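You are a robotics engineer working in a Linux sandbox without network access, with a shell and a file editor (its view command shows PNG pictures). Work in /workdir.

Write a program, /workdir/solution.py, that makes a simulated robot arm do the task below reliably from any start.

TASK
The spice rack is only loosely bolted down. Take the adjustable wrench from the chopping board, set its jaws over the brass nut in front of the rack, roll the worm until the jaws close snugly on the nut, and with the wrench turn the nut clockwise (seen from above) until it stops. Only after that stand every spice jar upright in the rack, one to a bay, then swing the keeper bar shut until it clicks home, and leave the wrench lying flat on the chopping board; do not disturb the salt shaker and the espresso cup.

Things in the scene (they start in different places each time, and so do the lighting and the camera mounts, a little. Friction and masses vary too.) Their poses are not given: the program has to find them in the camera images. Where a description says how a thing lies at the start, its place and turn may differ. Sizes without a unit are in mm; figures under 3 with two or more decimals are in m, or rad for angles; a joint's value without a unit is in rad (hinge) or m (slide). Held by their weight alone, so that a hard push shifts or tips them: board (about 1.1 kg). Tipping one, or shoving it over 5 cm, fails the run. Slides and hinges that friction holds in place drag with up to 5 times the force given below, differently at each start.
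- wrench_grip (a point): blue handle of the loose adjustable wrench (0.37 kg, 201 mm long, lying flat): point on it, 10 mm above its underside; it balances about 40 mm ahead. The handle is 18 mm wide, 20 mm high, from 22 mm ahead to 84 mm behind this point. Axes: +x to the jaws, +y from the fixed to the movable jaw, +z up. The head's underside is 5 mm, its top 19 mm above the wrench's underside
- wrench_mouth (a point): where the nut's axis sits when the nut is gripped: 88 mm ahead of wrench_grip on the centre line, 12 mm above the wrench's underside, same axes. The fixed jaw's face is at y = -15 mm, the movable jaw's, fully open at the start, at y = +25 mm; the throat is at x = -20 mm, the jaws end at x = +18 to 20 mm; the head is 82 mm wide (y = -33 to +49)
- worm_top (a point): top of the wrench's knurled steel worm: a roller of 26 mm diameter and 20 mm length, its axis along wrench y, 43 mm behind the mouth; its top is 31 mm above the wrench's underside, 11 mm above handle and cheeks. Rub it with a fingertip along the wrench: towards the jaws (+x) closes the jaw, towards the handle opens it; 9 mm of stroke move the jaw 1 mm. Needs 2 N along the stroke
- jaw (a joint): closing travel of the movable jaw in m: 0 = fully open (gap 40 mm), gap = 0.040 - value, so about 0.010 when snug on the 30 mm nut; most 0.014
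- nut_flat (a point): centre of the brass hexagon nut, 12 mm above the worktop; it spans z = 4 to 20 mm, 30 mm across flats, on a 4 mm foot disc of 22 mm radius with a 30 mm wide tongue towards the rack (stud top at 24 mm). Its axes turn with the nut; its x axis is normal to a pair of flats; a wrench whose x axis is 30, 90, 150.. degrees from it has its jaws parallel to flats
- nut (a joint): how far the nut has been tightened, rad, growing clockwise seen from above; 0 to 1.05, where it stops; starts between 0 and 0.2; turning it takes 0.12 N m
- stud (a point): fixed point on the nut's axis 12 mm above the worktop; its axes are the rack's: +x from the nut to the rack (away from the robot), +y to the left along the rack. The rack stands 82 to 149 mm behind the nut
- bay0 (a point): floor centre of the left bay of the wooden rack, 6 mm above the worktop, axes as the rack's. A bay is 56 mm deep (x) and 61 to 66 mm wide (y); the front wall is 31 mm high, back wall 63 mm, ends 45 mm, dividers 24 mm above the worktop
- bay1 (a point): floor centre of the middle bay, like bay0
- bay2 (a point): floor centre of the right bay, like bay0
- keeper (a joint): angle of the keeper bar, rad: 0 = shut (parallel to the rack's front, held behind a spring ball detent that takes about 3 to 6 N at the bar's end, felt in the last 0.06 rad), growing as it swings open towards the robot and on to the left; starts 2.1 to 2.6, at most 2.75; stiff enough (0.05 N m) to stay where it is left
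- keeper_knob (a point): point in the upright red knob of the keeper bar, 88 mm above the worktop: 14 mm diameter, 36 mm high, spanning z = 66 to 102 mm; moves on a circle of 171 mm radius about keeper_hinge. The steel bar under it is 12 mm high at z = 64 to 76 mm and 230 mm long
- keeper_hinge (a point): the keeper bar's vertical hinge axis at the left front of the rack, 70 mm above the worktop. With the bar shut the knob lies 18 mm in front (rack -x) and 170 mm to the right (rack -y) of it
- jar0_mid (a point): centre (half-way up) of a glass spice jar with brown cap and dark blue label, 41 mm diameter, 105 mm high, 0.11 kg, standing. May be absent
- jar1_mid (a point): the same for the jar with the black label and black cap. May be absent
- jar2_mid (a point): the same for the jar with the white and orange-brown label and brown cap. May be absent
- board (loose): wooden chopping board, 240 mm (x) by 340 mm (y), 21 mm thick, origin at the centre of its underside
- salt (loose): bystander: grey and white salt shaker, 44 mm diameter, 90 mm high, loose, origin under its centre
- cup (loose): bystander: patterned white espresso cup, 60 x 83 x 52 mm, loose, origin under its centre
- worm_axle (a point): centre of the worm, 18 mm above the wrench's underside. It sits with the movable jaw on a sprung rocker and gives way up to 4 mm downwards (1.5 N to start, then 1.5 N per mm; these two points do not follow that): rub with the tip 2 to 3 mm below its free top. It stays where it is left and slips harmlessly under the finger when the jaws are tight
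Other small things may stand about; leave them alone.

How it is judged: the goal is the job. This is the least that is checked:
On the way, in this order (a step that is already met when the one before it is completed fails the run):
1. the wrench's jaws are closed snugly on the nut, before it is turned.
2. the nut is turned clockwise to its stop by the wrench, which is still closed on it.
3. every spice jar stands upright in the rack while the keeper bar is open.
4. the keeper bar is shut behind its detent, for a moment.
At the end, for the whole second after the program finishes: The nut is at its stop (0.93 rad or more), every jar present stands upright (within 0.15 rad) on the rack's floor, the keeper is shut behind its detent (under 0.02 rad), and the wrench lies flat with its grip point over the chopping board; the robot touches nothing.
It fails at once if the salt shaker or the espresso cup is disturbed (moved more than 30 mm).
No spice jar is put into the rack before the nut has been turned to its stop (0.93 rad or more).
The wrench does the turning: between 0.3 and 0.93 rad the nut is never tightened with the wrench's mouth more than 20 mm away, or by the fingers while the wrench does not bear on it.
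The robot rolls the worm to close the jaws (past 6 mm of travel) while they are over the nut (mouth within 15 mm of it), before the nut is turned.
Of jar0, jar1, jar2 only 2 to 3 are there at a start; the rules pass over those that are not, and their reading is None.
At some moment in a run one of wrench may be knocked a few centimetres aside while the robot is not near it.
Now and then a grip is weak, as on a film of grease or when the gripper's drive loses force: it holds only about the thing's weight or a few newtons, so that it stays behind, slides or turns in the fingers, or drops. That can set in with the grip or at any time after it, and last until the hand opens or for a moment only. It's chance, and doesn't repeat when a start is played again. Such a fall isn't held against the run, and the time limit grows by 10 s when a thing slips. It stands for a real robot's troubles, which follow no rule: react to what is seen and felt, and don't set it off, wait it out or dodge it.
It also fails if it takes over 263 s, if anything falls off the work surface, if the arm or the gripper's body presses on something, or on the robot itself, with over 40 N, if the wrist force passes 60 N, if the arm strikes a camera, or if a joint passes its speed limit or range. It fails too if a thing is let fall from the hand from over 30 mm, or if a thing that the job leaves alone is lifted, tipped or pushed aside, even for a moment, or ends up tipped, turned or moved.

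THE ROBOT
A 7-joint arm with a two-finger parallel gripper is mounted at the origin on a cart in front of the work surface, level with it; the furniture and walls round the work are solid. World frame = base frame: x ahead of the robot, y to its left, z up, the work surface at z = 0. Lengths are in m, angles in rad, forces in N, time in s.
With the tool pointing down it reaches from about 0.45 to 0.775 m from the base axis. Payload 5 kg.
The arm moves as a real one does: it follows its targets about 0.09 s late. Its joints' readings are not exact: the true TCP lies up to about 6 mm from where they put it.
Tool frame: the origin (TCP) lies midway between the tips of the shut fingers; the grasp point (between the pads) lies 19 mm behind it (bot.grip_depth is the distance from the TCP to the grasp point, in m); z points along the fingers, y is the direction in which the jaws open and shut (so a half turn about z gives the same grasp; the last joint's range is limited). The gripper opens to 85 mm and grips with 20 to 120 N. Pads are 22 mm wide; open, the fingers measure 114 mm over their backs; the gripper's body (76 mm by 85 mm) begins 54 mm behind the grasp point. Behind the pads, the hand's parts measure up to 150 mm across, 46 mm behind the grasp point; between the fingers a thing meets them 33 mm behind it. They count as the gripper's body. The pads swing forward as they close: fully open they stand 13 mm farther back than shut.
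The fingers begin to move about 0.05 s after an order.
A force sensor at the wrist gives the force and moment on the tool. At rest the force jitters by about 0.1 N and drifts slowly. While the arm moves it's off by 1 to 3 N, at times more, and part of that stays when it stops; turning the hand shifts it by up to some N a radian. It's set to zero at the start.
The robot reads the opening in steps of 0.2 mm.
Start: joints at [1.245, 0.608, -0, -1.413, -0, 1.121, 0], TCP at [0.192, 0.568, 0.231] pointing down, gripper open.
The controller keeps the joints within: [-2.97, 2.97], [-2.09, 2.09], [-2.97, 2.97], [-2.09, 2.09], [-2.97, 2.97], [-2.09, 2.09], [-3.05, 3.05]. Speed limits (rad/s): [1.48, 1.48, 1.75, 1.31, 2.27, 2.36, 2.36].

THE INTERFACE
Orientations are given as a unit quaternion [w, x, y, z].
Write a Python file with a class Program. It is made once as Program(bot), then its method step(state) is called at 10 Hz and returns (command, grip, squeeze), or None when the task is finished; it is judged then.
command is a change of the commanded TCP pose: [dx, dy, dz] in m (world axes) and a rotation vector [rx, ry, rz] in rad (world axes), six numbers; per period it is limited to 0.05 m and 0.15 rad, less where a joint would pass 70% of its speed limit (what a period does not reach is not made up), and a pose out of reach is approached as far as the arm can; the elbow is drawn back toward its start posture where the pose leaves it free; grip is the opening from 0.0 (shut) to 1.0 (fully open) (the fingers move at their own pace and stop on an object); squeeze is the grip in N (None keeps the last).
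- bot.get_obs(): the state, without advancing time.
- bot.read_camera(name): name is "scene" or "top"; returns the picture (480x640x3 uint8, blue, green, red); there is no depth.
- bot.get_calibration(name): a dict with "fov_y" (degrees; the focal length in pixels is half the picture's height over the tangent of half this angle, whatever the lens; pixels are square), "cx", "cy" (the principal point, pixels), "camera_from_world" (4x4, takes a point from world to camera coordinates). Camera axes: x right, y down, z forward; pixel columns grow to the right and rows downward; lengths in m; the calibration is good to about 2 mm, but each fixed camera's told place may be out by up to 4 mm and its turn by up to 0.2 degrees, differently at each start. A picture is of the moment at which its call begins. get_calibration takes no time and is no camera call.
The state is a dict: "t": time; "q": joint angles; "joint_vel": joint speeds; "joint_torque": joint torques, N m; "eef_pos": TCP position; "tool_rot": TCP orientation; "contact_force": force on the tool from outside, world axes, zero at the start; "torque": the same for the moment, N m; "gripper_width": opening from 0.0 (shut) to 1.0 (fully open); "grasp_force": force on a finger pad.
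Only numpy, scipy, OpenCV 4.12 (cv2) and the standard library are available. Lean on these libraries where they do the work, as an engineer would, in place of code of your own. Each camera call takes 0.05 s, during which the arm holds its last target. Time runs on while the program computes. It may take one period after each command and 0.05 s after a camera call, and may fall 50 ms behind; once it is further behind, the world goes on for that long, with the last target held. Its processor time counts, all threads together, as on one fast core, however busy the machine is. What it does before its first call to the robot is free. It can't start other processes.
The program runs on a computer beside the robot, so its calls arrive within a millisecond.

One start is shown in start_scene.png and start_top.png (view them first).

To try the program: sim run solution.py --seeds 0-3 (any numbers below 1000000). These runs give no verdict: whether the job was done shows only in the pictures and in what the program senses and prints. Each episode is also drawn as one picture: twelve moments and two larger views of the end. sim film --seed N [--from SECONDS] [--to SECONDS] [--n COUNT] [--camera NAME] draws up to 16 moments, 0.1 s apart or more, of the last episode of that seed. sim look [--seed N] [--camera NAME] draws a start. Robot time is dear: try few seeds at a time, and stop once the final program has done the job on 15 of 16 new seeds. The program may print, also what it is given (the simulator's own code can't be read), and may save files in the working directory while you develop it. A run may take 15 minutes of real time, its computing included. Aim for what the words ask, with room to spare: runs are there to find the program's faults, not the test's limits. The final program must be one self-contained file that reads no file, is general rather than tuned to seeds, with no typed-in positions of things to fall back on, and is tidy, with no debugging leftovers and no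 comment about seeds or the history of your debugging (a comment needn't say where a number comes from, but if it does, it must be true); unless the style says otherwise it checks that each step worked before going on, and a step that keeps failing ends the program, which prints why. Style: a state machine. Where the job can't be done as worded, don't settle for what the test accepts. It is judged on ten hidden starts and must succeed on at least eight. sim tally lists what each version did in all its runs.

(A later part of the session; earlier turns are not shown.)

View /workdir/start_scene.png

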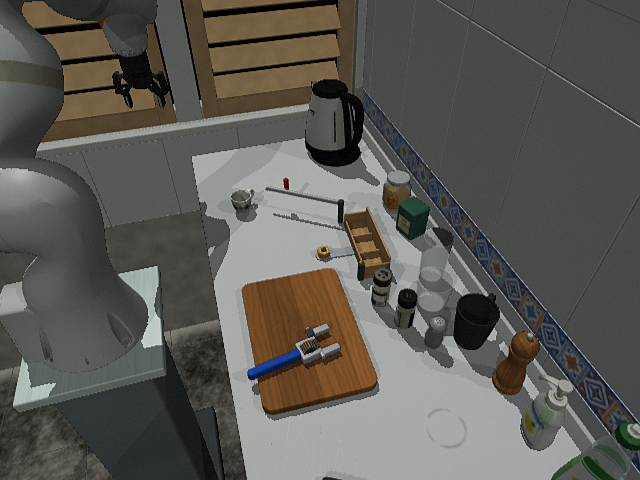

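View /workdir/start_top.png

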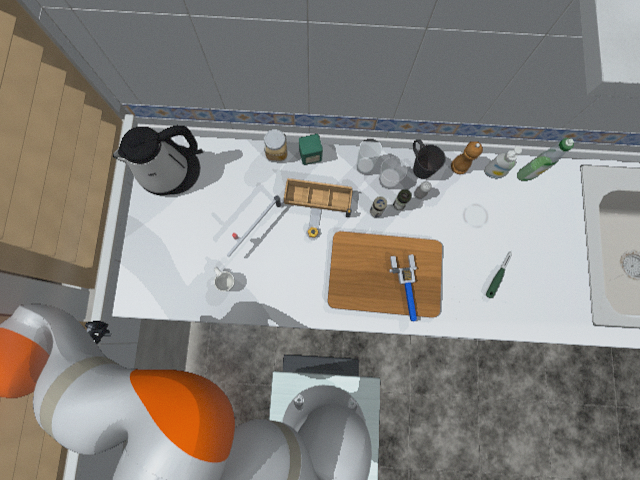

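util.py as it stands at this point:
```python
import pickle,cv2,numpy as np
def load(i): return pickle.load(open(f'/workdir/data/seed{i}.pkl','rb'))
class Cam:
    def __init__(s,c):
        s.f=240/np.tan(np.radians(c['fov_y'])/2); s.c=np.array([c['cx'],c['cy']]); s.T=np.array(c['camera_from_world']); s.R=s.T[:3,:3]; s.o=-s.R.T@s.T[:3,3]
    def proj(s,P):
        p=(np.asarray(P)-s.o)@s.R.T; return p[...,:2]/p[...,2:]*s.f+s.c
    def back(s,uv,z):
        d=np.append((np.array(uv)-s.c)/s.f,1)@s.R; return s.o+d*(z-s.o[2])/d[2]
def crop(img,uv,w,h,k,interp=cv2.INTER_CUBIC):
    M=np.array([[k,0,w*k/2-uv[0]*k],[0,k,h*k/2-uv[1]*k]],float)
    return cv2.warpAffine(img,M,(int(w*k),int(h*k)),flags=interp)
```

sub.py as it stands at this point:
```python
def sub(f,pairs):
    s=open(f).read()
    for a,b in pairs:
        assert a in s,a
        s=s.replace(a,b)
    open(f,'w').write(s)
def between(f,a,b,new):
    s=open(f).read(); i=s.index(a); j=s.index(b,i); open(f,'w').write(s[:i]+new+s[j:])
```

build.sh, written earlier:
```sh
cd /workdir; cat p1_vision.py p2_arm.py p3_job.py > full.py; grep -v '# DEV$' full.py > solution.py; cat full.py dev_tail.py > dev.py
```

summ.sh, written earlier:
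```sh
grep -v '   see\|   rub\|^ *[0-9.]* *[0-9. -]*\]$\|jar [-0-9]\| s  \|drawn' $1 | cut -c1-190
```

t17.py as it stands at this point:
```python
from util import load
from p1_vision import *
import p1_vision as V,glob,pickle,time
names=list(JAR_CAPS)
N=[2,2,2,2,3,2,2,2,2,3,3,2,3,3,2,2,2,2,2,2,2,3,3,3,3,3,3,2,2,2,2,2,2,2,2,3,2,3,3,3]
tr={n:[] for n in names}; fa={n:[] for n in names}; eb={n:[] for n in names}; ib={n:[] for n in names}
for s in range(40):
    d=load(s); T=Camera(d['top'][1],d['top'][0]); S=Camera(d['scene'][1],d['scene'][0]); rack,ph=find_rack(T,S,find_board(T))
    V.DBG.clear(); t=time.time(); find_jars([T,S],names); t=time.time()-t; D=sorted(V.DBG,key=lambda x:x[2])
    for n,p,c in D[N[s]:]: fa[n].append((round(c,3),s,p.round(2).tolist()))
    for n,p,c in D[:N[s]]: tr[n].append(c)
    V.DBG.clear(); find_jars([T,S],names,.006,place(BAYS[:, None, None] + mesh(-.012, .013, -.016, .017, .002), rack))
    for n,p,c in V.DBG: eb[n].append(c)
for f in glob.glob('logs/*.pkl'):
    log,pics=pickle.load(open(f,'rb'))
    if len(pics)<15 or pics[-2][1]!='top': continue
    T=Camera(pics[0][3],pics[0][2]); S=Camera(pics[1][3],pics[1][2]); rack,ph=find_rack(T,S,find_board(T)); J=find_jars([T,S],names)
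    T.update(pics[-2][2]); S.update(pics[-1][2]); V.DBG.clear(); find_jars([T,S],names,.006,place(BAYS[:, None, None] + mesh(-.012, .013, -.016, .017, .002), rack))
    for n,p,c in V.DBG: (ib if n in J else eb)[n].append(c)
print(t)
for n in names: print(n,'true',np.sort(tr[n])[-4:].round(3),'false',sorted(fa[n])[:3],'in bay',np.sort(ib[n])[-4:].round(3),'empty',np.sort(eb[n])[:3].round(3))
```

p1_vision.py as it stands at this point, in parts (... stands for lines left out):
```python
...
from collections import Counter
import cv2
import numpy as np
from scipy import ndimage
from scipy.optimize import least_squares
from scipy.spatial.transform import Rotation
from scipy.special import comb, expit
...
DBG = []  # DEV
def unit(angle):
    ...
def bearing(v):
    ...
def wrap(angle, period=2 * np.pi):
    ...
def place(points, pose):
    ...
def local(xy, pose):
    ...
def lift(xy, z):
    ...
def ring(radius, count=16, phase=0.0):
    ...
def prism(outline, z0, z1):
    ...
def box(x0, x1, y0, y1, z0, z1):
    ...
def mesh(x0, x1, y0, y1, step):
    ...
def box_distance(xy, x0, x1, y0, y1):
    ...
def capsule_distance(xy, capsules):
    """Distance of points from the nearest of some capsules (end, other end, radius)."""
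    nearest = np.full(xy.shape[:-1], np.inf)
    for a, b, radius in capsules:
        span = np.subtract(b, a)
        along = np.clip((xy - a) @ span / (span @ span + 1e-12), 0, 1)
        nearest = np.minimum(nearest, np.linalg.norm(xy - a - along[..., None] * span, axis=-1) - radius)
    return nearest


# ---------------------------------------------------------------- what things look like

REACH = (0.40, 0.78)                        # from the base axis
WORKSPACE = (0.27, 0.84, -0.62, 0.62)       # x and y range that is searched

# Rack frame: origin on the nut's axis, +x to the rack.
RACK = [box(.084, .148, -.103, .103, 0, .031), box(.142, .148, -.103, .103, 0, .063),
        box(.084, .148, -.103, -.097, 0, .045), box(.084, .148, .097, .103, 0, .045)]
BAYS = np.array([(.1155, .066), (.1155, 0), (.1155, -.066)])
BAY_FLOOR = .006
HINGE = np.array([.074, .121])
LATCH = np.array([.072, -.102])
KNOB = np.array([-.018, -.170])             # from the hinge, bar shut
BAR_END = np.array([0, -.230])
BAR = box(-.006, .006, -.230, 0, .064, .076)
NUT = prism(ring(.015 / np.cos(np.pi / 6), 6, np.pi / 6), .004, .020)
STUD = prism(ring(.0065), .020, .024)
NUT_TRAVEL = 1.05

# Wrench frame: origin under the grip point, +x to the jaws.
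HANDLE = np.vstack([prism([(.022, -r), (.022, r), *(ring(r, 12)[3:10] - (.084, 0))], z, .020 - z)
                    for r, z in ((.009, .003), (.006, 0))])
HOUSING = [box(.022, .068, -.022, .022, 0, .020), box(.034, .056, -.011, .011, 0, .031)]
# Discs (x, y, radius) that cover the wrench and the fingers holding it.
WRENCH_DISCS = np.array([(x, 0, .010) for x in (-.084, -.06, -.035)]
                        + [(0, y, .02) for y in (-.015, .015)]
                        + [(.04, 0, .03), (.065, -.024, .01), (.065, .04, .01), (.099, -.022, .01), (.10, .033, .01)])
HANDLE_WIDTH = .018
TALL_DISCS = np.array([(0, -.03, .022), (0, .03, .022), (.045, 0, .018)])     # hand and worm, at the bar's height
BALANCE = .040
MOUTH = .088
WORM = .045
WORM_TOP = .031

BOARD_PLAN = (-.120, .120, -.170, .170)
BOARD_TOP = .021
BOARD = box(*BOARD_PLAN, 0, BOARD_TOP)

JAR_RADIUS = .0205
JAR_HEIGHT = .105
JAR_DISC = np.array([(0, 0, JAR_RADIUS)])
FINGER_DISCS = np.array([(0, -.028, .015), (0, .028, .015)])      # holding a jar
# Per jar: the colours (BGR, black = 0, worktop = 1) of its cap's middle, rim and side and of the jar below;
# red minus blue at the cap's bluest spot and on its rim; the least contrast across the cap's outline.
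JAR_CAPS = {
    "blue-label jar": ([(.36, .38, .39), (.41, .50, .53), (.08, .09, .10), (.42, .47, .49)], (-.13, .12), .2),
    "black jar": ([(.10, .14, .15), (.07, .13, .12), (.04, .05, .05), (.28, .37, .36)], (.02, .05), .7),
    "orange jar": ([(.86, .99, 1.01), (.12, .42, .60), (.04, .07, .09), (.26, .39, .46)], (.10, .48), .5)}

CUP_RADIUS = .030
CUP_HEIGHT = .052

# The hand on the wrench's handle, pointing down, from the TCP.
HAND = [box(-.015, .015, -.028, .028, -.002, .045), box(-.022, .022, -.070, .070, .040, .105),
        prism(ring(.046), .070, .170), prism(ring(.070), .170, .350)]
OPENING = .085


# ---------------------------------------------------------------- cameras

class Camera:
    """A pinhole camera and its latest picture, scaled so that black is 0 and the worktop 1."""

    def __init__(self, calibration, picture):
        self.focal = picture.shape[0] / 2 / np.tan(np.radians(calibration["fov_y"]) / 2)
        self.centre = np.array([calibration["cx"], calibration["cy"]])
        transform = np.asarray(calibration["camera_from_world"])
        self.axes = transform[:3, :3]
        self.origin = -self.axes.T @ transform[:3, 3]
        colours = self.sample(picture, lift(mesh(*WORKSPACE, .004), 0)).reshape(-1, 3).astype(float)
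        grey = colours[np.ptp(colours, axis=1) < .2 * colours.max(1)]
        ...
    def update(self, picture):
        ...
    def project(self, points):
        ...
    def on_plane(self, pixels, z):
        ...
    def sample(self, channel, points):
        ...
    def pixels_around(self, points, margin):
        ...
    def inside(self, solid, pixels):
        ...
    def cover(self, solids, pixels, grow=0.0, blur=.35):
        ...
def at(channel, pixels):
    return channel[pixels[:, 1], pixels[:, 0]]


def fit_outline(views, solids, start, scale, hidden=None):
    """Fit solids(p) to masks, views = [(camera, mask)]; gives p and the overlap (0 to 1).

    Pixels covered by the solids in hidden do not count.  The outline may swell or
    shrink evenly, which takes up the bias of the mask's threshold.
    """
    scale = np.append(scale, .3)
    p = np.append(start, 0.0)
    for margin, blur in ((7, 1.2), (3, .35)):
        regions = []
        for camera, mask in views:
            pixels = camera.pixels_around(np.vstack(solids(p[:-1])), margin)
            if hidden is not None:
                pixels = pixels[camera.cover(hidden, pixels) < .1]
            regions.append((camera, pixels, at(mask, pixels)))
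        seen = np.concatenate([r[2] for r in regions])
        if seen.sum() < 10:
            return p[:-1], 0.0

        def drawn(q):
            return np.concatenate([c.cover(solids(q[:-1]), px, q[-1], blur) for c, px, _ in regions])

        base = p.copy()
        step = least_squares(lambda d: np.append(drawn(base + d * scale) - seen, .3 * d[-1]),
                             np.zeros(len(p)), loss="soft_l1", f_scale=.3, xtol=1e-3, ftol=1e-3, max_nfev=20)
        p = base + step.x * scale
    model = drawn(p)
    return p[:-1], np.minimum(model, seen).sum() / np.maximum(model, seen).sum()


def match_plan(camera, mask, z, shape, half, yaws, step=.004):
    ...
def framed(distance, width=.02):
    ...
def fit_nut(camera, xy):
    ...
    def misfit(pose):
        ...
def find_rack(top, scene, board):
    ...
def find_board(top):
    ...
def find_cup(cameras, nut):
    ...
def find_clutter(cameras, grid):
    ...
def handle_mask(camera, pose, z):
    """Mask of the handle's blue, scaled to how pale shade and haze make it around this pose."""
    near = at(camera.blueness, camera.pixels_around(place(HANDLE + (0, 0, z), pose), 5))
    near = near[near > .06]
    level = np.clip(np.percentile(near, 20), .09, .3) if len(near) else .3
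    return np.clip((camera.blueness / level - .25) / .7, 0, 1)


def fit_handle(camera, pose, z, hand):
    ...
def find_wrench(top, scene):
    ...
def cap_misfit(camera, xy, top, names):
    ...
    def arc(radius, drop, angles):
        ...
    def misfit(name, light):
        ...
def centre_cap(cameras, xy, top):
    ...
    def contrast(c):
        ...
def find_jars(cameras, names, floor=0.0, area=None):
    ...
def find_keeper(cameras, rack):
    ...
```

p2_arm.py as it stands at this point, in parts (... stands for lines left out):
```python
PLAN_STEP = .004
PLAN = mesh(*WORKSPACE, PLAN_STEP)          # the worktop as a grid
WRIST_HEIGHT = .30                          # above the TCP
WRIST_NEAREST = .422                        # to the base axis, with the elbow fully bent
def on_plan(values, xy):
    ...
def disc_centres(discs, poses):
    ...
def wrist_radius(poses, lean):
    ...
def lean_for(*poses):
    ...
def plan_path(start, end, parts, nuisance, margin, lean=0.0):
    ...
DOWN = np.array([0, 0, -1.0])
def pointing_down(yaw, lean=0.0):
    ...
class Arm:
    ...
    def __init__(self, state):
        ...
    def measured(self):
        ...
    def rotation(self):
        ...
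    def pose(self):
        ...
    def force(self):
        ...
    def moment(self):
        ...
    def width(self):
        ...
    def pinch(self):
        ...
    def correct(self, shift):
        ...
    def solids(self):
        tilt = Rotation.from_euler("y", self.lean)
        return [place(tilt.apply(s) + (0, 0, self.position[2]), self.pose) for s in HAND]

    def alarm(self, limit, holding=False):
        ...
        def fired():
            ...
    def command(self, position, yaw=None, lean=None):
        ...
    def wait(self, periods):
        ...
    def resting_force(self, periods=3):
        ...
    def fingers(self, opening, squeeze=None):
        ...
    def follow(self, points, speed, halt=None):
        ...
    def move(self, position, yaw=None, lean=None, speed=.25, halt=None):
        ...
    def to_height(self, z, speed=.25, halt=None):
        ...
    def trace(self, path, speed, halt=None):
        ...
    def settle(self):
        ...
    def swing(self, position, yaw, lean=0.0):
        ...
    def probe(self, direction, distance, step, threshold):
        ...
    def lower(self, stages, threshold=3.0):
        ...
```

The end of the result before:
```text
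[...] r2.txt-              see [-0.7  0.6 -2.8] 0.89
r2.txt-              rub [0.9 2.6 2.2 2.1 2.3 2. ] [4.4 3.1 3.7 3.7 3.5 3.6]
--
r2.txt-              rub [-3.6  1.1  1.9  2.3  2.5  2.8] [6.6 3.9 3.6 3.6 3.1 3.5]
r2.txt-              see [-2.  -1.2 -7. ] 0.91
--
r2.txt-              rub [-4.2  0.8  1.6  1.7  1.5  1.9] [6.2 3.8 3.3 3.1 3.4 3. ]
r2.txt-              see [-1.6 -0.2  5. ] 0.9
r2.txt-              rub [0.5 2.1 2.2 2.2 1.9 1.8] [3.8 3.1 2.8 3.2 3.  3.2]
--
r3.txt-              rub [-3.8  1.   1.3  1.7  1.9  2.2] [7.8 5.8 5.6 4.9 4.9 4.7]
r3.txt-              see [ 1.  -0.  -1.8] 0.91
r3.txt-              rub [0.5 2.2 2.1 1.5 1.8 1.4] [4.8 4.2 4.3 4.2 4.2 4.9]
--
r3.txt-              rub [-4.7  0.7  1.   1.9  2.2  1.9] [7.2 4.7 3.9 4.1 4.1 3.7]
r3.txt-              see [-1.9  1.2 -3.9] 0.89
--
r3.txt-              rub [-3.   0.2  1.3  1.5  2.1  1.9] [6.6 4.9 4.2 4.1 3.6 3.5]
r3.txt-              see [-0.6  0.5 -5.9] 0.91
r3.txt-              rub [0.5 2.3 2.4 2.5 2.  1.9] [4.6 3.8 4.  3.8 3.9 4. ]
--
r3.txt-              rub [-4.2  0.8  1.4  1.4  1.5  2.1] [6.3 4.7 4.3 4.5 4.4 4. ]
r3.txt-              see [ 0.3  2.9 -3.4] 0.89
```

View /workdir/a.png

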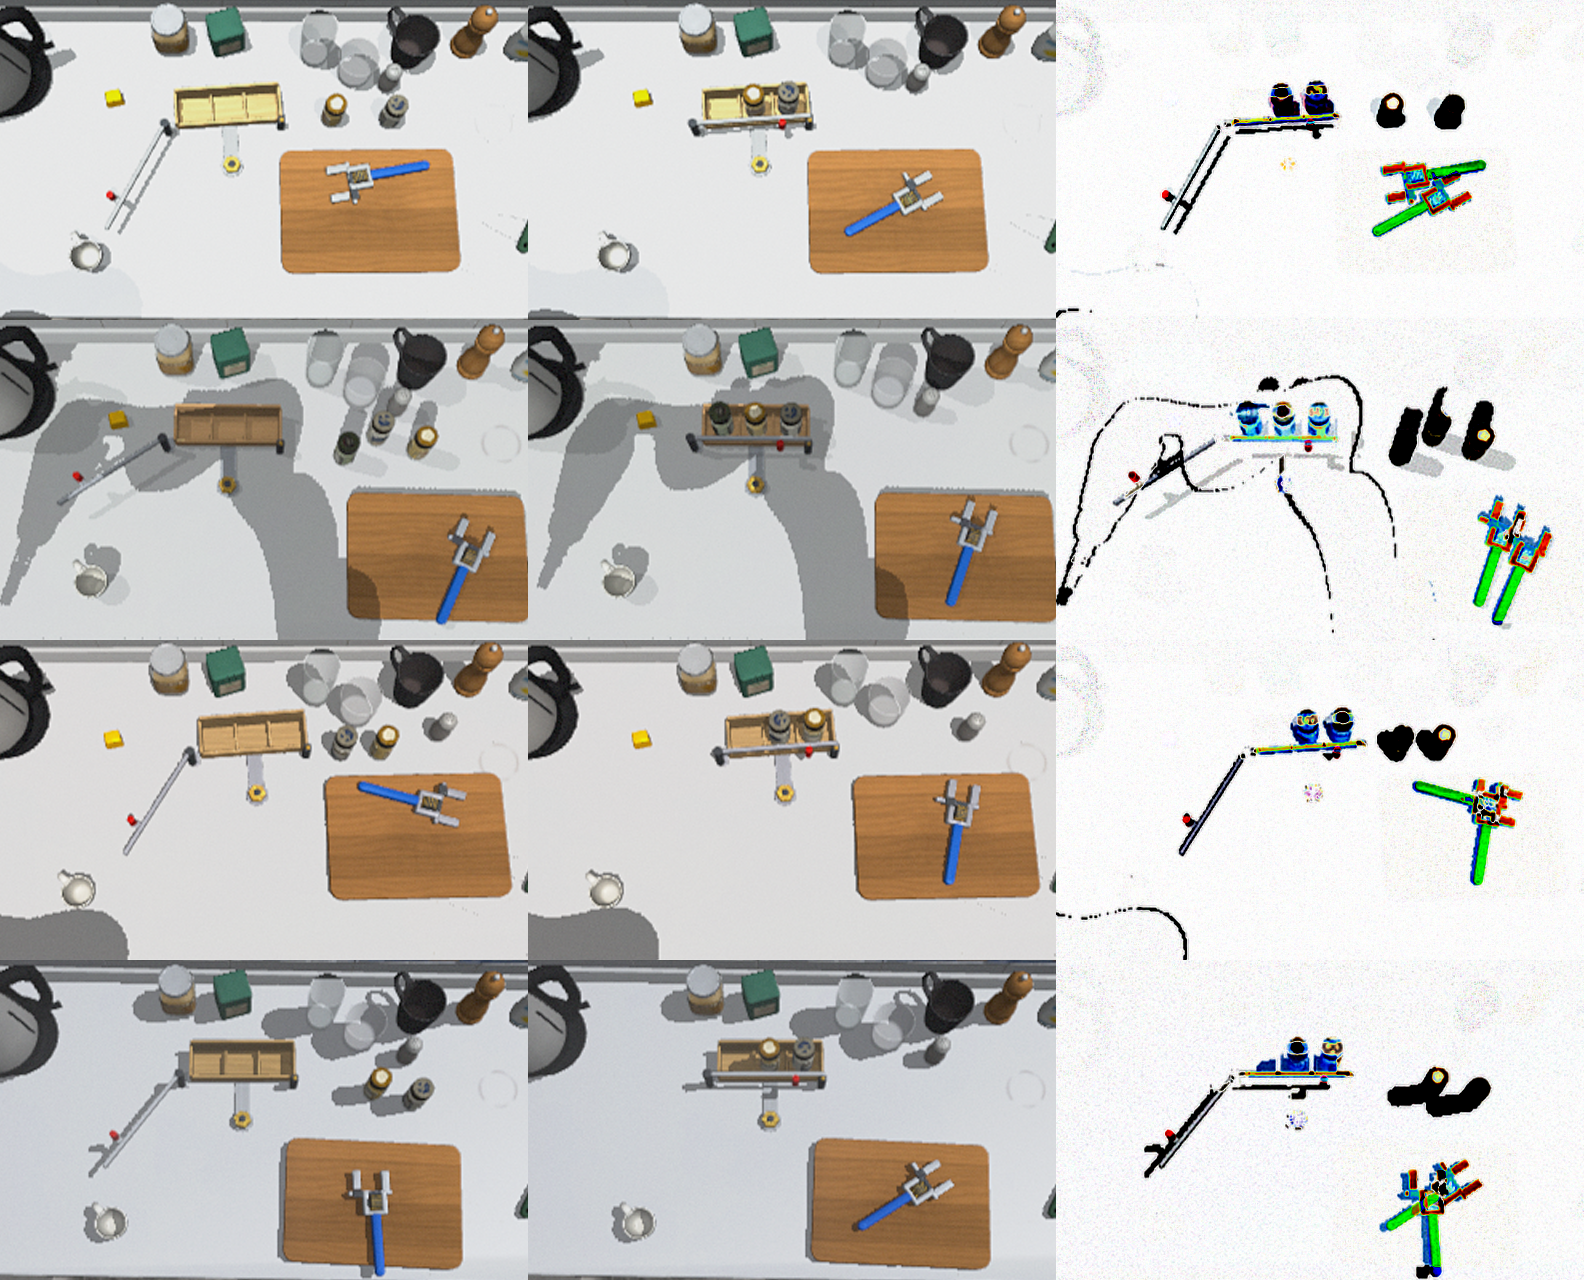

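```bash
cd /workdir; cat > t18.py <<'E'
import pickle,sys
from util import crop
from p1_vision import *
rows=[]
for k,t in (('0.04447',20.0),('0.02058',55.9),('0.09438',14.8),('0.02301',14.6)):
    log,pics=pickle.load(open(f'logs/{k}.pkl','rb')); S=Camera(pics[1][3],pics[1][2])
    p=min([p for p in pics if p[1]=='scene'],key=lambda p:abs(p[0]-t)); S.update(p[2])
    c=[c for st,c in log if abs(st['t']-p[0])<1e-6][0]; pose=np.append(c[0][:2],c[1]); z=c[0][2]-.003
    hand=[place(h+(0,0,c[0][2]),pose) for h in HAND]; r=fit_handle(S,pose,z,hand); print(p[0],(r[0]-pose)*1e3,r[1])
    uv=S.project(lift(place((-.02,0),pose),z+.01)); a=crop(p[2],uv,70,70,6); m=cv2.cvtColor((crop(handle_mask(S,pose,z),uv,70,70,6).clip(0,1)*255).astype(np.uint8),8)
    for sol,col in [(place(HANDLE+(0,0,z),pose),(0,255,0)),(place(HANDLE+(0,0,z),r[0]),(0,0,255))]+[(h,(255,128,0)) for h in hand]:
        cv2.polylines(m,[cv2.convexHull(((S.project(sol)-uv)*6+210).astype(np.int32))],True,col,1)
    rows.append(np.vstack([a,m]))
cv2.imwrite('a.png',np.hstack(rows))
E
python3 t18.py
```

View /workdir/a.png

```text
19.9583 [  -5.77980961   -5.99794488 -103.72352467] 0.8655553114218827
55.925 [ -2.37584258  -2.62472691 -51.85048365] 0.8870377431616282
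14.8333 [0. 0. 0.] 0.0
14.55 [ -1.57164913  -1.13132961 -61.05292332] 0.882291378415869
```

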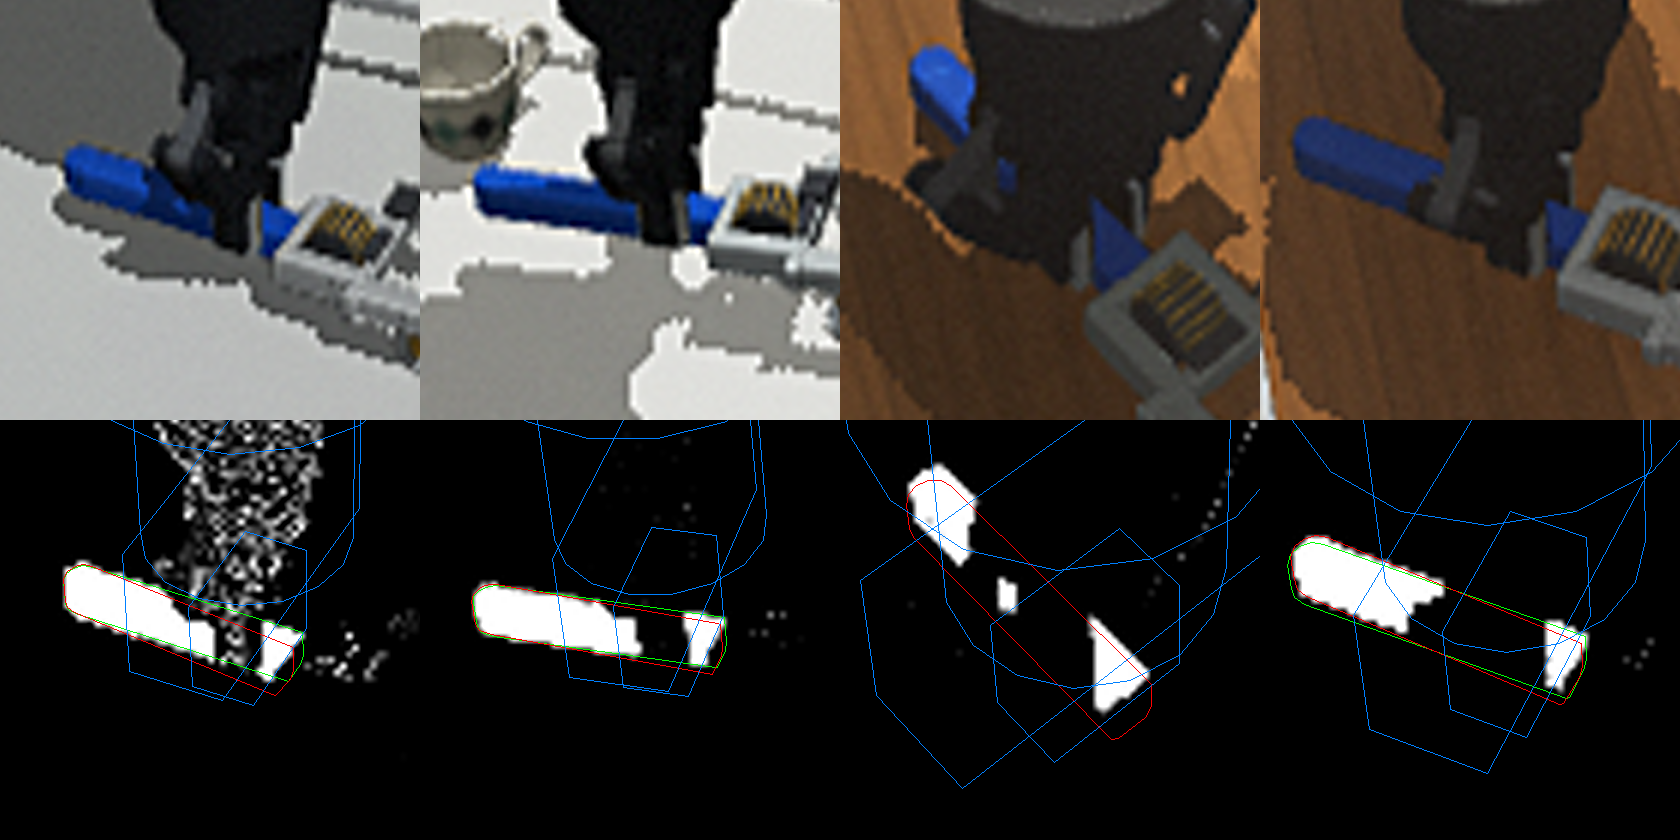

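```bash
cd /workdir; cat > t19.py <<'E'
import pickle,glob,sys
from p1_vision import *
import p1_vision as V
np.set_printoptions(suppress=True,linewidth=200)
R=[]
for f in sorted(glob.glob('logs/*.pkl')):
    log,pics=pickle.load(open(f,'rb')); 
    if len(pics)<8 or pics[1][1]!='scene': continue
    S=Camera(pics[1][3],pics[1][2]); L={round(st['t'],4):(st,c) for st,c in log}
    for p in pics[2:]:
        st,c=L[round(p[0],4)]
        if p[1]!='scene' or not .012<st['gripper_width']*.085<.018 or abs(c[0][2]-.037)>.0003: continue
        S.update(p[2]); pose=np.append(c[0][:2],c[1]); z=c[0][2]-.003
        H=V.HAND if hasattr(V,'HAND') else V.hand_solids(.016)
        hand=[place(h+(0,0,c[0][2]),pose) for h in H]
        tail=S.project(place([(-.093,0,z+.01),(-.065,0,z+.01)],pose))
        if S.cover(hand,tail,grow=2).max()>.5: print('hidden',f,round(c[1],2)); continue
        r=fit_handle(S,pose,z,hand); e=(r[0]-pose)[2]*1e3; R.append((c[1],e,r[1]))
        if abs(e)>22 or r[1]<.83: print(f,round(p[0],1),round(c[1],2),round(e),round(r[1],2),round(st['gripper_width']*85,1),round(st['grasp_force']))
R=np.array(R)
for lo,hi in((-2,-.3),(-.3,.8),(.8,2)):
    m=(R[:,0]>lo)&(R[:,0]<hi); print(lo,hi,m.sum(),np.percentile(abs(R[m,1]),[50,80,95]).round())
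E
python3 t19.py; python3 - <<'E'
from sub import *
between('p1_vision.py',"# The hand on the wrench's handle","OPENING = .085",'')
sub('p1_vision.py',[("OPENING = .085\n",'''OPENING = .085


def hand_solids(width):
    """Fingers, linkage, gripper body and wrist above the TCP, the tool pointing down."""
    linkage = [box(-x, x, -y, y, z, z) for x, y, z in
               ((.017, width / 2 + .020, .032), (.018, width / 2 + .037, .050), (.022, .072, .088), (.022, .072, .110))]
    return [box(-.015, .015, -width / 2 - .019, width / 2 + .019, -.002, .045), np.vstack(linkage),
            prism(ring(.045), .073, .170), prism(ring(.070), .170, .350)]
'''),
("pixels = pixels[camera.cover(hidden, pixels) < .1]","plain = at(cv2.erode(mask, np.ones((2, 2))), pixels) > .95\n                pixels = pixels[plain | (camera.cover(hidden, pixels) < .1)]"),
("Pixels covered by the solids in hidden do not count.  The outline may swell or\n    shrink evenly, which takes up the bias of the mask's threshold.","Pixels covered by the solids in hidden count only if they plainly belong to the mask.\n    The outline may swell or shrink evenly, which takes up the bias of the mask's threshold."),
('''    near = at(camera.blueness, camera.pixels_around(place(HANDLE + (0, 0, z), pose), 5))
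''','''    near = at(cv2.medianBlur(camera.blueness, 5), camera.pixels_around(place(HANDLE + (0, 0, z), pose), 5))
''')])
sub('p2_arm.py',[("for s in HAND]","for s in hand_solids(self.width)]")])
E
echo AFTER; python3 t19.py
```

```text
logs/0.00922.pkl 55.3 -0.58 -40 0.88 15.5 98
hidden logs/0.01174.pkl -0.61
logs/0.02058.pkl 55.9 -0.49 -52 0.89 15.5 98
hidden logs/0.02301.pkl -0.68
hidden logs/0.02301.pkl -0.69
logs/0.02761.pkl 14.7 -0.46 -43 0.91 15.1 99
logs/0.02761.pkl 63.6 -0.54 -83 0.88 15.1 101
hidden logs/0.04447.pkl -0.7
hidden logs/0.04447.pkl -0.7
logs/0.04502.pkl 19.6 1.34 -26 0.89 15.7 87
logs/0.04502.pkl 24.0 0.3 -26 0.9 15.7 87
hidden logs/0.04502.pkl -0.64
logs/0.05542.pkl 21.7 1.33 22 0.88 15.5 98
logs/0.07018.pkl 13.4 -0.5 -25 0.91 16.5 58
logs/0.07018.pkl 18.9 -0.46 -43 0.91 16.3 59
logs/0.07018.pkl 31.0 0.46 -31 0.9 16.5 58
hidden logs/0.07815.pkl -1.11
logs/0.07815.pkl 51.5 0.48 -35 0.89 16.3 59
hidden logs/0.08087.pkl -0.61
hidden logs/0.09438.pkl -1.14
hidden logs/0.09438.pkl -1.15
logs/0.09438.pkl 64.7 -0.54 -38 0.89 15.5 98
-2 -0.3 15 [19. 43. 61.]
-0.3 0.8 38 [ 8. 13. 27.]
0.8 2 30 [ 9. 18. 22.]
AFTER
logs/0.00922.pkl 19.9 0.3 -23 0.91 15.5 98
logs/0.02058.pkl 55.9 -0.49 -24 0.92 15.5 98
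hidden logs/0.02301.pkl -0.68
hidden logs/0.02301.pkl -0.69
logs/0.02761.pkl 14.7 -0.46 -30 0.93 15.1 99
logs/0.02761.pkl 63.6 -0.54 -76 0.91 15.1 101
hidden logs/0.04447.pkl -0.7
hidden logs/0.04447.pkl -0.7
logs/0.04502.pkl 13.5 1.36 -27 0.92 15.7 87
logs/0.04502.pkl 19.6 1.34 -27 0.92 15.7 87
logs/0.04502.pkl 24.0 0.3 -28 0.91 15.7 87
logs/0.05423.pkl 17.9 1.47 -23 0.92 15.7 88
logs/0.07018.pkl 18.9 -0.46 -36 0.93 16.3 59
logs/0.07018.pkl 31.0 0.46 -33 0.92 16.5 58
hidden logs/0.07815.pkl -1.11
logs/0.07815.pkl 51.5 0.48 -36 0.91 16.3 59
logs/0.08087.pkl 49.7 -0.61 -103 0.91 15.5 100
hidden logs/0.09438.pkl -1.14
hidden logs/0.09438.pkl -1.15
logs/0.09438.pkl 27.1 1.34 -25 0.92 15.5 97
-2 -0.3 18 [16. 27. 80.]
-0.3 0.8 38 [ 8. 16. 29.]
0.8 2 30 [10. 18. 26.]
```

```bash
cd /workdir && sh build.sh && wc -l solution.py && python -m py_compile solution.py && cat p1_vision.py
```

```bash
cd /workdir && cat p2_arm.py; cat build.sh summ.sh dev_tail.py
```

```bash
cd /workdir && sed -n 1,420p p3_job.py
```

```bash
cd /workdir && sed -n '421,$p' p3_job.py
```

```text
1360 solution.py
"""Tighten the spice rack's nut with the adjustable wrench, rack the jars and shut the keeper.

Perception fits small solid models to the two camera pictures.  The scene camera
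and the worktop define the world frame: the top camera is tied to it at the nut,
the arm by touching the worktop and looking at its own fingertips.  The job itself
is the state machine in Program.  Units are m, rad, N and s.
"""
from collections import Counter

import cv2
import numpy as np
from scipy import ndimage
from scipy.optimize import least_squares
from scipy.spatial.transform import Rotation
from scipy.special import comb, expit

cv2.setNumThreads(1)
DBG = []  # DEV


# ---------------------------------------------------------------- geometry

def unit(angle):
    return np.array([np.cos(angle), np.sin(angle)])


def bearing(v):
    return np.arctan2(v[1], v[0])


def wrap(angle, period=2 * np.pi):
    return (angle + period / 2) % period - period / 2


def place(points, pose):
    """Points given in the frame pose = (x, y, yaw), in the world."""
    out = np.array(points, float)
    out[..., :2] = out[..., :2] @ [unit(pose[2]), unit(pose[2] + np.pi / 2)] + pose[:2]
    return out


def local(xy, pose):
    """World points in the frame pose = (x, y, yaw)."""
    return (np.asarray(xy)[..., :2] - pose[:2]) @ np.c_[unit(pose[2]), unit(pose[2] + np.pi / 2)]


def lift(xy, z):
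    xy = np.asarray(xy, float)[..., :2]
    return np.concatenate([xy, np.full(xy.shape[:-1] + (1,), z)], -1)


def ring(radius, count=16, phase=0.0):
    return radius * unit(phase + np.arange(count) * 2 * np.pi / count).T


def prism(outline, z0, z1):
    return np.vstack([lift(outline, z0), lift(outline, z1)])


def box(x0, x1, y0, y1, z0, z1):
    return prism([(x0, y0), (x1, y0), (x1, y1), (x0, y1)], z0, z1)


def mesh(x0, x1, y0, y1, step):
    return np.stack(np.meshgrid(np.arange(x0, x1, step), np.arange(y0, y1, step), indexing="ij"), -1)


def box_distance(xy, x0, x1, y0, y1):
    """Signed distance of points from an axis-parallel rectangle."""
    d = np.maximum((x0, y0) - xy, xy - (x1, y1))
    return np.linalg.norm(np.maximum(d, 0), axis=-1) + np.minimum(d.max(-1), 0)


def capsule_distance(xy, capsules):
    """Distance of points from the nearest of some capsules (end, other end, radius)."""
    nearest = np.full(xy.shape[:-1], np.inf)
    for a, b, radius in capsules:
        span = np.subtract(b, a)
        along = np.clip((xy - a) @ span / (span @ span + 1e-12), 0, 1)
        nearest = np.minimum(nearest, np.linalg.norm(xy - a - along[..., None] * span, axis=-1) - radius)
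    return nearest


# ---------------------------------------------------------------- what things look like

REACH = (0.40, 0.78)                        # from the base axis
WORKSPACE = (0.27, 0.84, -0.62, 0.62)       # x and y range that is searched

# Rack frame: origin on the nut's axis, +x to the rack.
RACK = [box(.084, .148, -.103, .103, 0, .031), box(.142, .148, -.103, .103, 0, .063),
        box(.084, .148, -.103, -.097, 0, .045), box(.084, .148, .097, .103, 0, .045)]
BAYS = np.array([(.1155, .066), (.1155, 0), (.1155, -.066)])
BAY_FLOOR = .006
HINGE = np.array([.074, .121])
LATCH = np.array([.072, -.102])
KNOB = np.array([-.018, -.170])             # from the hinge, bar shut
BAR_END = np.array([0, -.230])
BAR = box(-.006, .006, -.230, 0, .064, .076)
NUT = prism(ring(.015 / np.cos(np.pi / 6), 6, np.pi / 6), .004, .020)
STUD = prism(ring(.0065), .020, .024)
NUT_TRAVEL = 1.05

# Wrench frame: origin under the grip point, +x to the jaws.
HANDLE = np.vstack([prism([(.022, -r), (.022, r), *(ring(r, 12)[3:10] - (.084, 0))], z, .020 - z)
                    for r, z in ((.009, .003), (.006, 0))])
HOUSING = [box(.022, .068, -.022, .022, 0, .020), box(.034, .056, -.011, .011, 0, .031)]
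# Discs (x, y, radius) that cover the wrench and the fingers holding it.
WRENCH_DISCS = np.array([(x, 0, .010) for x in (-.084, -.06, -.035)]
                        + [(0, y, .02) for y in (-.015, .015)]
                        + [(.04, 0, .03), (.065, -.024, .01), (.065, .04, .01), (.099, -.022, .01), (.10, .033, .01)])
HANDLE_WIDTH = .018
TALL_DISCS = np.array([(0, -.03, .022), (0, .03, .022), (.045, 0, .018)])     # hand and worm, at the bar's height
BALANCE = .040
MOUTH = .088
WORM = .045
WORM_TOP = .031

BOARD_PLAN = (-.120, .120, -.170, .170)
BOARD_TOP = .021
BOARD = box(*BOARD_PLAN, 0, BOARD_TOP)

JAR_RADIUS = .0205
JAR_HEIGHT = .105
JAR_DISC = np.array([(0, 0, JAR_RADIUS)])
FINGER_DISCS = np.array([(0, -.028, .015), (0, .028, .015)])      # holding a jar
# Per jar: the colours (BGR, black = 0, worktop = 1) of its cap's middle, rim and side and of the jar below;
# red minus blue at the cap's bluest spot and on its rim; the least contrast across the cap's outline.
JAR_CAPS = {
    "blue-label jar": ([(.36, .38, .39), (.41, .50, .53), (.08, .09, .10), (.42, .47, .49)], (-.13, .12), .2),
    "black jar": ([(.10, .14, .15), (.07, .13, .12), (.04, .05, .05), (.28, .37, .36)], (.02, .05), .7),
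    "orange jar": ([(.86, .99, 1.01), (.12, .42, .60), (.04, .07, .09), (.26, .39, .46)], (.10, .48), .5)}

CUP_RADIUS = .030
CUP_HEIGHT = .052

OPENING = .085


def hand_solids(width):
    """Fingers, linkage, gripper body and wrist above the TCP, the tool pointing down."""
    linkage = [box(-x, x, -y, y, z, z) for x, y, z in
               ((.017, width / 2 + .020, .032), (.018, width / 2 + .037, .050), (.022, .072, .088), (.022, .072, .110))]
    return [box(-.015, .015, -width / 2 - .019, width / 2 + .019, -.002, .045), np.vstack(linkage),
            prism(ring(.045), .073, .170), prism(ring(.070), .170, .350)]


# ---------------------------------------------------------------- cameras

class Camera:
    """A pinhole camera and its latest picture, scaled so that black is 0 and the worktop 1."""

    def __init__(self, calibration, picture):
        self.focal = picture.shape[0] / 2 / np.tan(np.radians(calibration["fov_y"]) / 2)
        self.centre = np.array([calibration["cx"], calibration["cy"]])
        transform = np.asarray(calibration["camera_from_world"])
        self.axes = transform[:3, :3]
        self.origin = -self.axes.T @ transform[:3, 3]
        colours = self.sample(picture, lift(mesh(*WORKSPACE, .004), 0)).reshape(-1, 3).astype(float)
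        grey = colours[np.ptp(colours, axis=1) < .2 * colours.max(1)]
        self.white = np.median(grey[grey.sum(1) >= np.percentile(grey.sum(1), 60)], axis=0)
        self.black = np.percentile((colours / self.white).mean(1), .25) * self.white
        self.update(picture)

    def update(self, picture):
        self.colour = ((picture - self.black) / (self.white - self.black)).astype(np.float32)
        self.smooth = cv2.GaussianBlur(self.colour, (0, 0), .6)
        self.grey = cv2.cvtColor(self.colour, cv2.COLOR_BGR2GRAY)
        blue, green, red = cv2.split(np.maximum(self.colour, 0))
        self.blueness = (blue - red) / (red + blue + .25)
        self.warm = np.clip((-self.blueness - .05) / .12, 0, 1)
        self.red = np.clip(((red - green) / (red + green + .25) - .28) / .15, 0, 1)

    def project(self, points):
        p = (np.asarray(points) - self.origin) @ self.axes.T
        return p[..., :2] / p[..., 2:] * self.focal + self.centre

    def on_plane(self, pixels, z):
        ray = lift((np.asarray(pixels, float) - self.centre) / self.focal, 1) @ self.axes
        return (self.origin + ray * (z - self.origin[2]) / ray[..., 2:])[..., :2]

    def sample(self, channel, points):
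        uv = self.project(points).astype(np.float32)
        out = cv2.remap(channel, uv.reshape(len(uv), -1, 2), None, cv2.INTER_LINEAR,
                        borderMode=cv2.BORDER_REPLICATE)
        return out.reshape(uv.shape[:-1] + channel.shape[2:])

    def pixels_around(self, points, margin):
        mask = np.zeros(self.grey.shape, np.uint8)
        hull = cv2.convexHull(np.round(self.project(points)).astype(np.int32))
        cv2.fillConvexPoly(mask, hull, 1)
        cv2.polylines(mask, [hull], True, 1, 2 * margin)
        return np.argwhere(mask)[:, ::-1]

    def inside(self, solid, pixels):
        """How far pixels lie inside the outline of a convex solid, in pixels."""
        uv = self.project(solid)
        outline = uv[cv2.convexHull(uv.astype(np.float32), returnPoints=False)[:, 0]]
        edge = np.roll(outline, -1, 0) - outline
        normal = edge[:, ::-1] * (-1, 1) / (np.hypot(*edge.T)[:, None] + 1e-9)
        return (pixels @ normal.T - (outline * normal).sum(1)).min(1)

    def cover(self, solids, pixels, grow=0.0, blur=.35):
        """The share of each pixel that the solids cover."""
        return expit((np.max([self.inside(s, pixels) for s in solids], 0) + grow) / blur)


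def at(channel, pixels):
    return channel[pixels[:, 1], pixels[:, 0]]


def fit_outline(views, solids, start, scale, hidden=None):
    """Fit solids(p) to masks, views = [(camera, mask)]; gives p and the overlap (0 to 1).

    Pixels covered by the solids in hidden count only if they plainly belong to the mask.
    The outline may swell or shrink evenly, which takes up the bias of the mask's threshold.
    """
    scale = np.append(scale, .3)
    p = np.append(start, 0.0)
    for margin, blur in ((7, 1.2), (3, .35)):
        regions = []
        for camera, mask in views:
            pixels = camera.pixels_around(np.vstack(solids(p[:-1])), margin)
            if hidden is not None:
                plain = at(cv2.erode(mask, np.ones((2, 2))), pixels) > .95
                pixels = pixels[plain | (camera.cover(hidden, pixels) < .1)]
            regions.append((camera, pixels, at(mask, pixels)))
        seen = np.concatenate([r[2] for r in regions])
        if seen.sum() < 10:
            return p[:-1], 0.0

        def drawn(q):
            return np.concatenate([c.cover(solids(q[:-1]), px, q[-1], blur) for c, px, _ in regions])

        base = p.copy()
        step = least_squares(lambda d: np.append(drawn(base + d * scale) - seen, .3 * d[-1]),
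                             np.zeros(len(p)), loss="soft_l1", f_scale=.3, xtol=1e-3, ftol=1e-3, max_nfev=20)
        p = base + step.x * scale
    model = drawn(p)
    return p[:-1], np.minimum(model, seen).sum() / np.maximum(model, seen).sum()


def match_plan(camera, mask, z, shape, half, yaws, step=.004):
    """Best pose and score of the plan view shape(xy) in a mask laid on the plane z."""
    x0, x1, y0, y1 = WORKSPACE
    grid = mesh(x0 - half, x1 + half, y0 - half, y1 + half, step)
    plan = camera.sample(mask, lift(grid, z))
    count = int(half / step)
    window = mesh(-count, count + 1, -count, count + 1, 1) * step
    best = (None, -1.0)
    for yaw in yaws:
        template = shape(local(window, (0, 0, yaw))).astype(np.float32)
        score = cv2.matchTemplate(plan, template, cv2.TM_CCORR) / template[template > 0].sum()
        i, j = np.unravel_index(score.argmax(), score.shape)
        if score[i, j] > best[1]:
            best = (np.append(grid[i + count, j + count], yaw), score[i, j])
    return best


def framed(distance, width=.02):
    """Template that is +1 inside a shape and -1 in a frame around it."""
    return (distance < 0) * 2.0 - (distance < width)


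# ---------------------------------------------------------------- finding things

def fit_nut(camera, xy):
    """Centre of the nut and the angle of its flats' normal."""
    pixels = camera.pixels_around(place(NUT, (*xy, 0)), 7)
    warm = at(camera.warm, pixels)
    xy = max(xy + mesh(-.014, .015, -.014, .015, .002).reshape(-1, 2),
             key=lambda c: camera.cover([place(NUT, (*c, 0))], pixels) @ (warm - .4))
    pixels = camera.pixels_around(place(NUT, (*xy, 0)), 3)
    colour = at(camera.colour, pixels)
    seen = np.c_[colour[:, 1:].mean(1) - colour[:, 0], .15 * colour.mean(1)]
    across = (pixels[:, 0] - pixels[:, 0].mean()) / 6

    def misfit(pose):
        whole, top, stud = (camera.cover([place(s, pose)], pixels) for s in (NUT, NUT[6:], STUD))
        side = np.clip(whole - top, 0, 1)
        faces = np.c_[1 - whole, top * (1 - stud), side, side * across, stud]
        return (seen - faces @ np.linalg.lstsq(faces, seen, rcond=None)[0]).ravel()

    fits = [least_squares(misfit, [*xy, phase], x_scale=[.001, .001, .1], max_nfev=12)
            for phase in (-.4, -.05, .3)]
    return min(fits, key=lambda f: f.cost).x


def find_rack(top, scene, board):
    """The rack's frame and the nut's angle in it; also ties the top camera to the scene camera."""
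    wood = top.warm.copy()
    wood[tuple(top.pixels_around(place(BOARD, board), 1).T[::-1])] = 0
    pose, score = match_plan(top, wood, .03, lambda p: framed(box_distance(p, -.036, .036, -.103, .103)),
                             .14, np.arange(-.5, .51, .1))
    if score < .25:
        return None
    pose[:2] = place((-.120, 0), pose)
    pose, _ = fit_outline([(top, wood)], lambda p: [place(s, p) for s in RACK], pose, (.001, .001, .01))
    from_top = fit_nut(top, pose[:2])
    from_side = fit_nut(scene, from_top[:2])
    top.origin[:2] += from_side[:2] - from_top[:2]
    phase = wrap(np.array([from_top[2], from_side[2]]) - pose[2] + .1, np.pi / 3).mean() - .1
    return np.append(from_side[:2], pose[2]), phase


def find_board(top):
    pose, score = match_plan(top, top.warm, BOARD_TOP, lambda p: framed(box_distance(p, *BOARD_PLAN), .03),
                             .24, np.arange(-.5, .51, .04), step=.005)
    if score < .5:
        return None
    return fit_outline([(top, top.warm)], lambda p: [place(BOARD, p)], pose, (.001, .001, .01))[0]


def find_cup(cameras, nut):
    """The place near the nut that looks most like the cup's rim in both pictures."""
    grid = nut + mesh(-.26, .03, -.05, .36, .003).reshape(-1, 2)
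    grid = grid[grid[:, 0] > WORKSPACE[0] + CUP_RADIUS]
    grid = grid[np.linalg.norm(grid - nut, axis=1) > .07]
    score = 0
    for camera in cameras:
        inner, rim, outer = (camera.sample(camera.grey, lift(grid[:, None] + ring(CUP_RADIUS + d, 24), CUP_HEIGHT))
                             for d in (-.006, -.001, .004))
        score = score + np.sqrt(np.abs(inner - rim) + np.abs(rim - outer)).mean(1)
    return grid[score.argmax()]


def find_clutter(cameras, grid):
    """1 where something tall may stand: both cameras see no bare worktop behind that column."""
    clutter = np.ones(grid.shape[:2])
    for camera in cameras:
        unlike = np.clip((np.abs(camera.smooth - 1).max(2) - .05) / .08, 0, 1)
        unlike = cv2.morphologyEx(unlike, cv2.MORPH_CLOSE, np.ones((5, 5)))
        for z in (.03, .045, .06, .075):
            clutter = np.minimum(clutter, camera.sample(unlike, lift(grid, z)))
    return clutter


def handle_mask(camera, pose, z):
    """Mask of the handle's blue, scaled to how pale shade and haze make it around this pose."""
    near = at(cv2.medianBlur(camera.blueness, 5), camera.pixels_around(place(HANDLE + (0, 0, z), pose), 5))
    near = near[near > .06]
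    level = np.clip(np.percentile(near, 20), .09, .3) if len(near) else .3
    return np.clip((camera.blueness / level - .25) / .7, 0, 1)


def fit_handle(camera, pose, z, hand):
    """Pose of a level wrench whose underside is at z, and the overlap; hand hides part of it."""
    hidden = [*hand, *(place(s + (0, 0, z), pose) for s in HOUSING)]
    return fit_outline([(camera, handle_mask(camera, pose, z))], lambda p: [place(HANDLE + (0, 0, z), p)],
                       pose, (.001, .001, .01), hidden)


def find_wrench(top, scene):
    """The lying wrench's pose and the height of its underside at the grip point, or None."""
    grid = mesh(WORKSPACE[0] - .1, *WORKSPACE[1:], .002)
    plan = top.sample(top.blueness, lift(grid, .03)) > .12
    count, labels, stats, _ = cv2.connectedComponentsWithStats(plan.astype(np.uint8))
    if count < 2 or stats[1:, cv2.CC_STAT_AREA].max() < 250:
        return None
    points = grid[labels == 1 + stats[1:, cv2.CC_STAT_AREA].argmax()]
    middle = points.mean(0)
    axis = bearing(np.linalg.svd(points - middle, full_matrices=False)[2][0])
    relief = np.hypot(cv2.Sobel(top.grey, -1, 1, 0), cv2.Sobel(top.grey, -1, 0, 1))
    head = lift(mesh(.028, .066, -.02, .021, .003), .03)
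    pose = max((np.append(middle + .035 * unit(a), wrap(a)) for a in (axis, axis + np.pi)),
               key=lambda p: np.percentile(top.sample(relief, place(head, p)), 30))
    views = [(camera, handle_mask(camera, pose, BOARD_TOP / 2)) for camera in (top, scene)]
    fits = [fit_outline(views, lambda p: [place(HANDLE + (0, 0, p[3]), p)], [*pose, z], (.001, .001, .01, .001))
            for z in (0, BOARD_TOP)]
    found, overlap = max(fits, key=lambda f: f[1])
    return (found[:3], found[3]) if overlap > .5 else None


def cap_misfit(camera, xy, top, names):
    """How unlike each named jar's cap the picture is, in light or shade, were a cap's top at (xy, top)."""
    facing = np.arctan2(*(camera.origin[:2] - xy).T[::-1])[:, None]

    def arc(radius, drop, angles):
        spots = xy[:, None] + radius * np.moveaxis(unit(facing + angles), 0, -1)
        return camera.sample(camera.smooth, lift(spots, top - drop))

    circle, near_side = np.arange(6) * np.pi / 3, np.linspace(-1, 1, 6)
    middle = np.hstack([arc(.004, 0, circle), arc(.008, 0, circle + .5)])
    rim = arc(.016, 0, circle)
    zones = np.stack([middle[:, :6], rim, arc(JAR_RADIUS, .009, near_side), arc(JAR_RADIUS, .028, near_side)], 1)
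    seen = zones.reshape(len(xy), -1)
    tints = np.c_[(middle[..., 2] - middle[..., 0]).min(1), (rim[..., 2] - rim[..., 0]).mean(1)]
    outline = np.linalg.norm(arc(.025, 0, circle[1:]) - rim[:, 1:], axis=2).mean(1)
    steep = abs(camera.axes[2, 2]) > .9          # from above a jar's side is hardly seen
    weight = np.repeat([1, 1, .2, .2] if steep else [1, 1, 1, .5], 18) / 6

    def misfit(name, light):
        colours, tint, least_outline = JAR_CAPS[name]
        clear = np.repeat(np.multiply(colours, [[light], [light], [1], [1]]), 6, axis=0).ravel()
        veil = 1 - clear                         # haze on the lens fades every colour towards white
        haze = np.clip((seen - clear) @ (weight * veil) / (weight @ veil ** 2), -.05, .3)
        return ((seen - clear - haze[:, None] * veil) ** 2 @ weight + .3 * haze ** 2 + .05 * (1 - light)
                + ((tints / light - np.outer(1 - haze, tint)) ** 2).sum(1) * .5 / (np.square(tint).sum() + .02)
                + np.maximum(least_outline - outline / light, 0) ** 2)

    return [np.min([misfit(name, light) for light in (1, .75, .55)], 0) for name in names]


def centre_cap(cameras, xy, top):
    """Refine a cap's place by the contrast across its outline."""
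    def contrast(c):
        total = 0.0
        for camera in cameras:
            facing = bearing(camera.origin[:2] - c)
            spokes = unit(facing + np.linspace(1.3, 2 * np.pi - 1.3, 24)).T
            inner, outer = (camera.sample(camera.smooth, lift(c + r * spokes, top)[None])[0]
                            for r in (JAR_RADIUS - .003, JAR_RADIUS + .002))
            total += np.sqrt(np.linalg.norm(outer - inner, axis=1) + .01).mean()
        return total

    return max(xy + mesh(-.004, .0045, -.004, .0045, .001).reshape(-1, 2), key=contrast)


def find_jars(cameras, names, floor=0.0, area=None):
    """Places of those named jars that stand upright on a floor of the given height."""
    grid = (mesh(*WORKSPACE, .004) if area is None else area).reshape(-1, 2)
    radius = np.hypot(*grid.T)
    grid = grid[(radius > REACH[0]) & (radius < REACH[1]) & (grid[:, 0] > WORKSPACE[0] + .06)]
    top = floor + JAR_HEIGHT
    misfit = np.hstack([np.mean([cap_misfit(c, part, top, names) for c in cameras], 0)
                        for part in np.array_split(grid, 4)])
    found = {}
    for name, cost in zip(names, misfit):
        near = grid[cost.argmin()] + mesh(-.003, .0035, -.003, .0035, .001).reshape(-1, 2)
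        cost = np.mean([cap_misfit(c, near, top, [name])[0] for c in cameras], 0)
        DBG.append((name, near[cost.argmin()], cost.min()))  # DEV
        if cost.min() < .18:
            found[name] = centre_cap(cameras, near[cost.argmin()], top)
    return found


def find_keeper(cameras, rack):
    """The keeper bar's angle from its red knob, or None."""
    angles = np.arange(-.1, 2.9, .005)
    centres = place(HINGE + np.array([place(KNOB, (0, 0, -a)) for a in angles]), rack)
    points = lift(centres, 0)[:, None] + np.vstack([lift(ring(.004, 6), z) for z in (.082, .09, .098)])
    score = np.mean([c.sample(c.red, points).mean(1) for c in cameras], 0)
    if score.max() < .25:
        return None
    weight = np.maximum(score - .5 * score.max(), 0)
    return angles @ weight / weight.sum()
```

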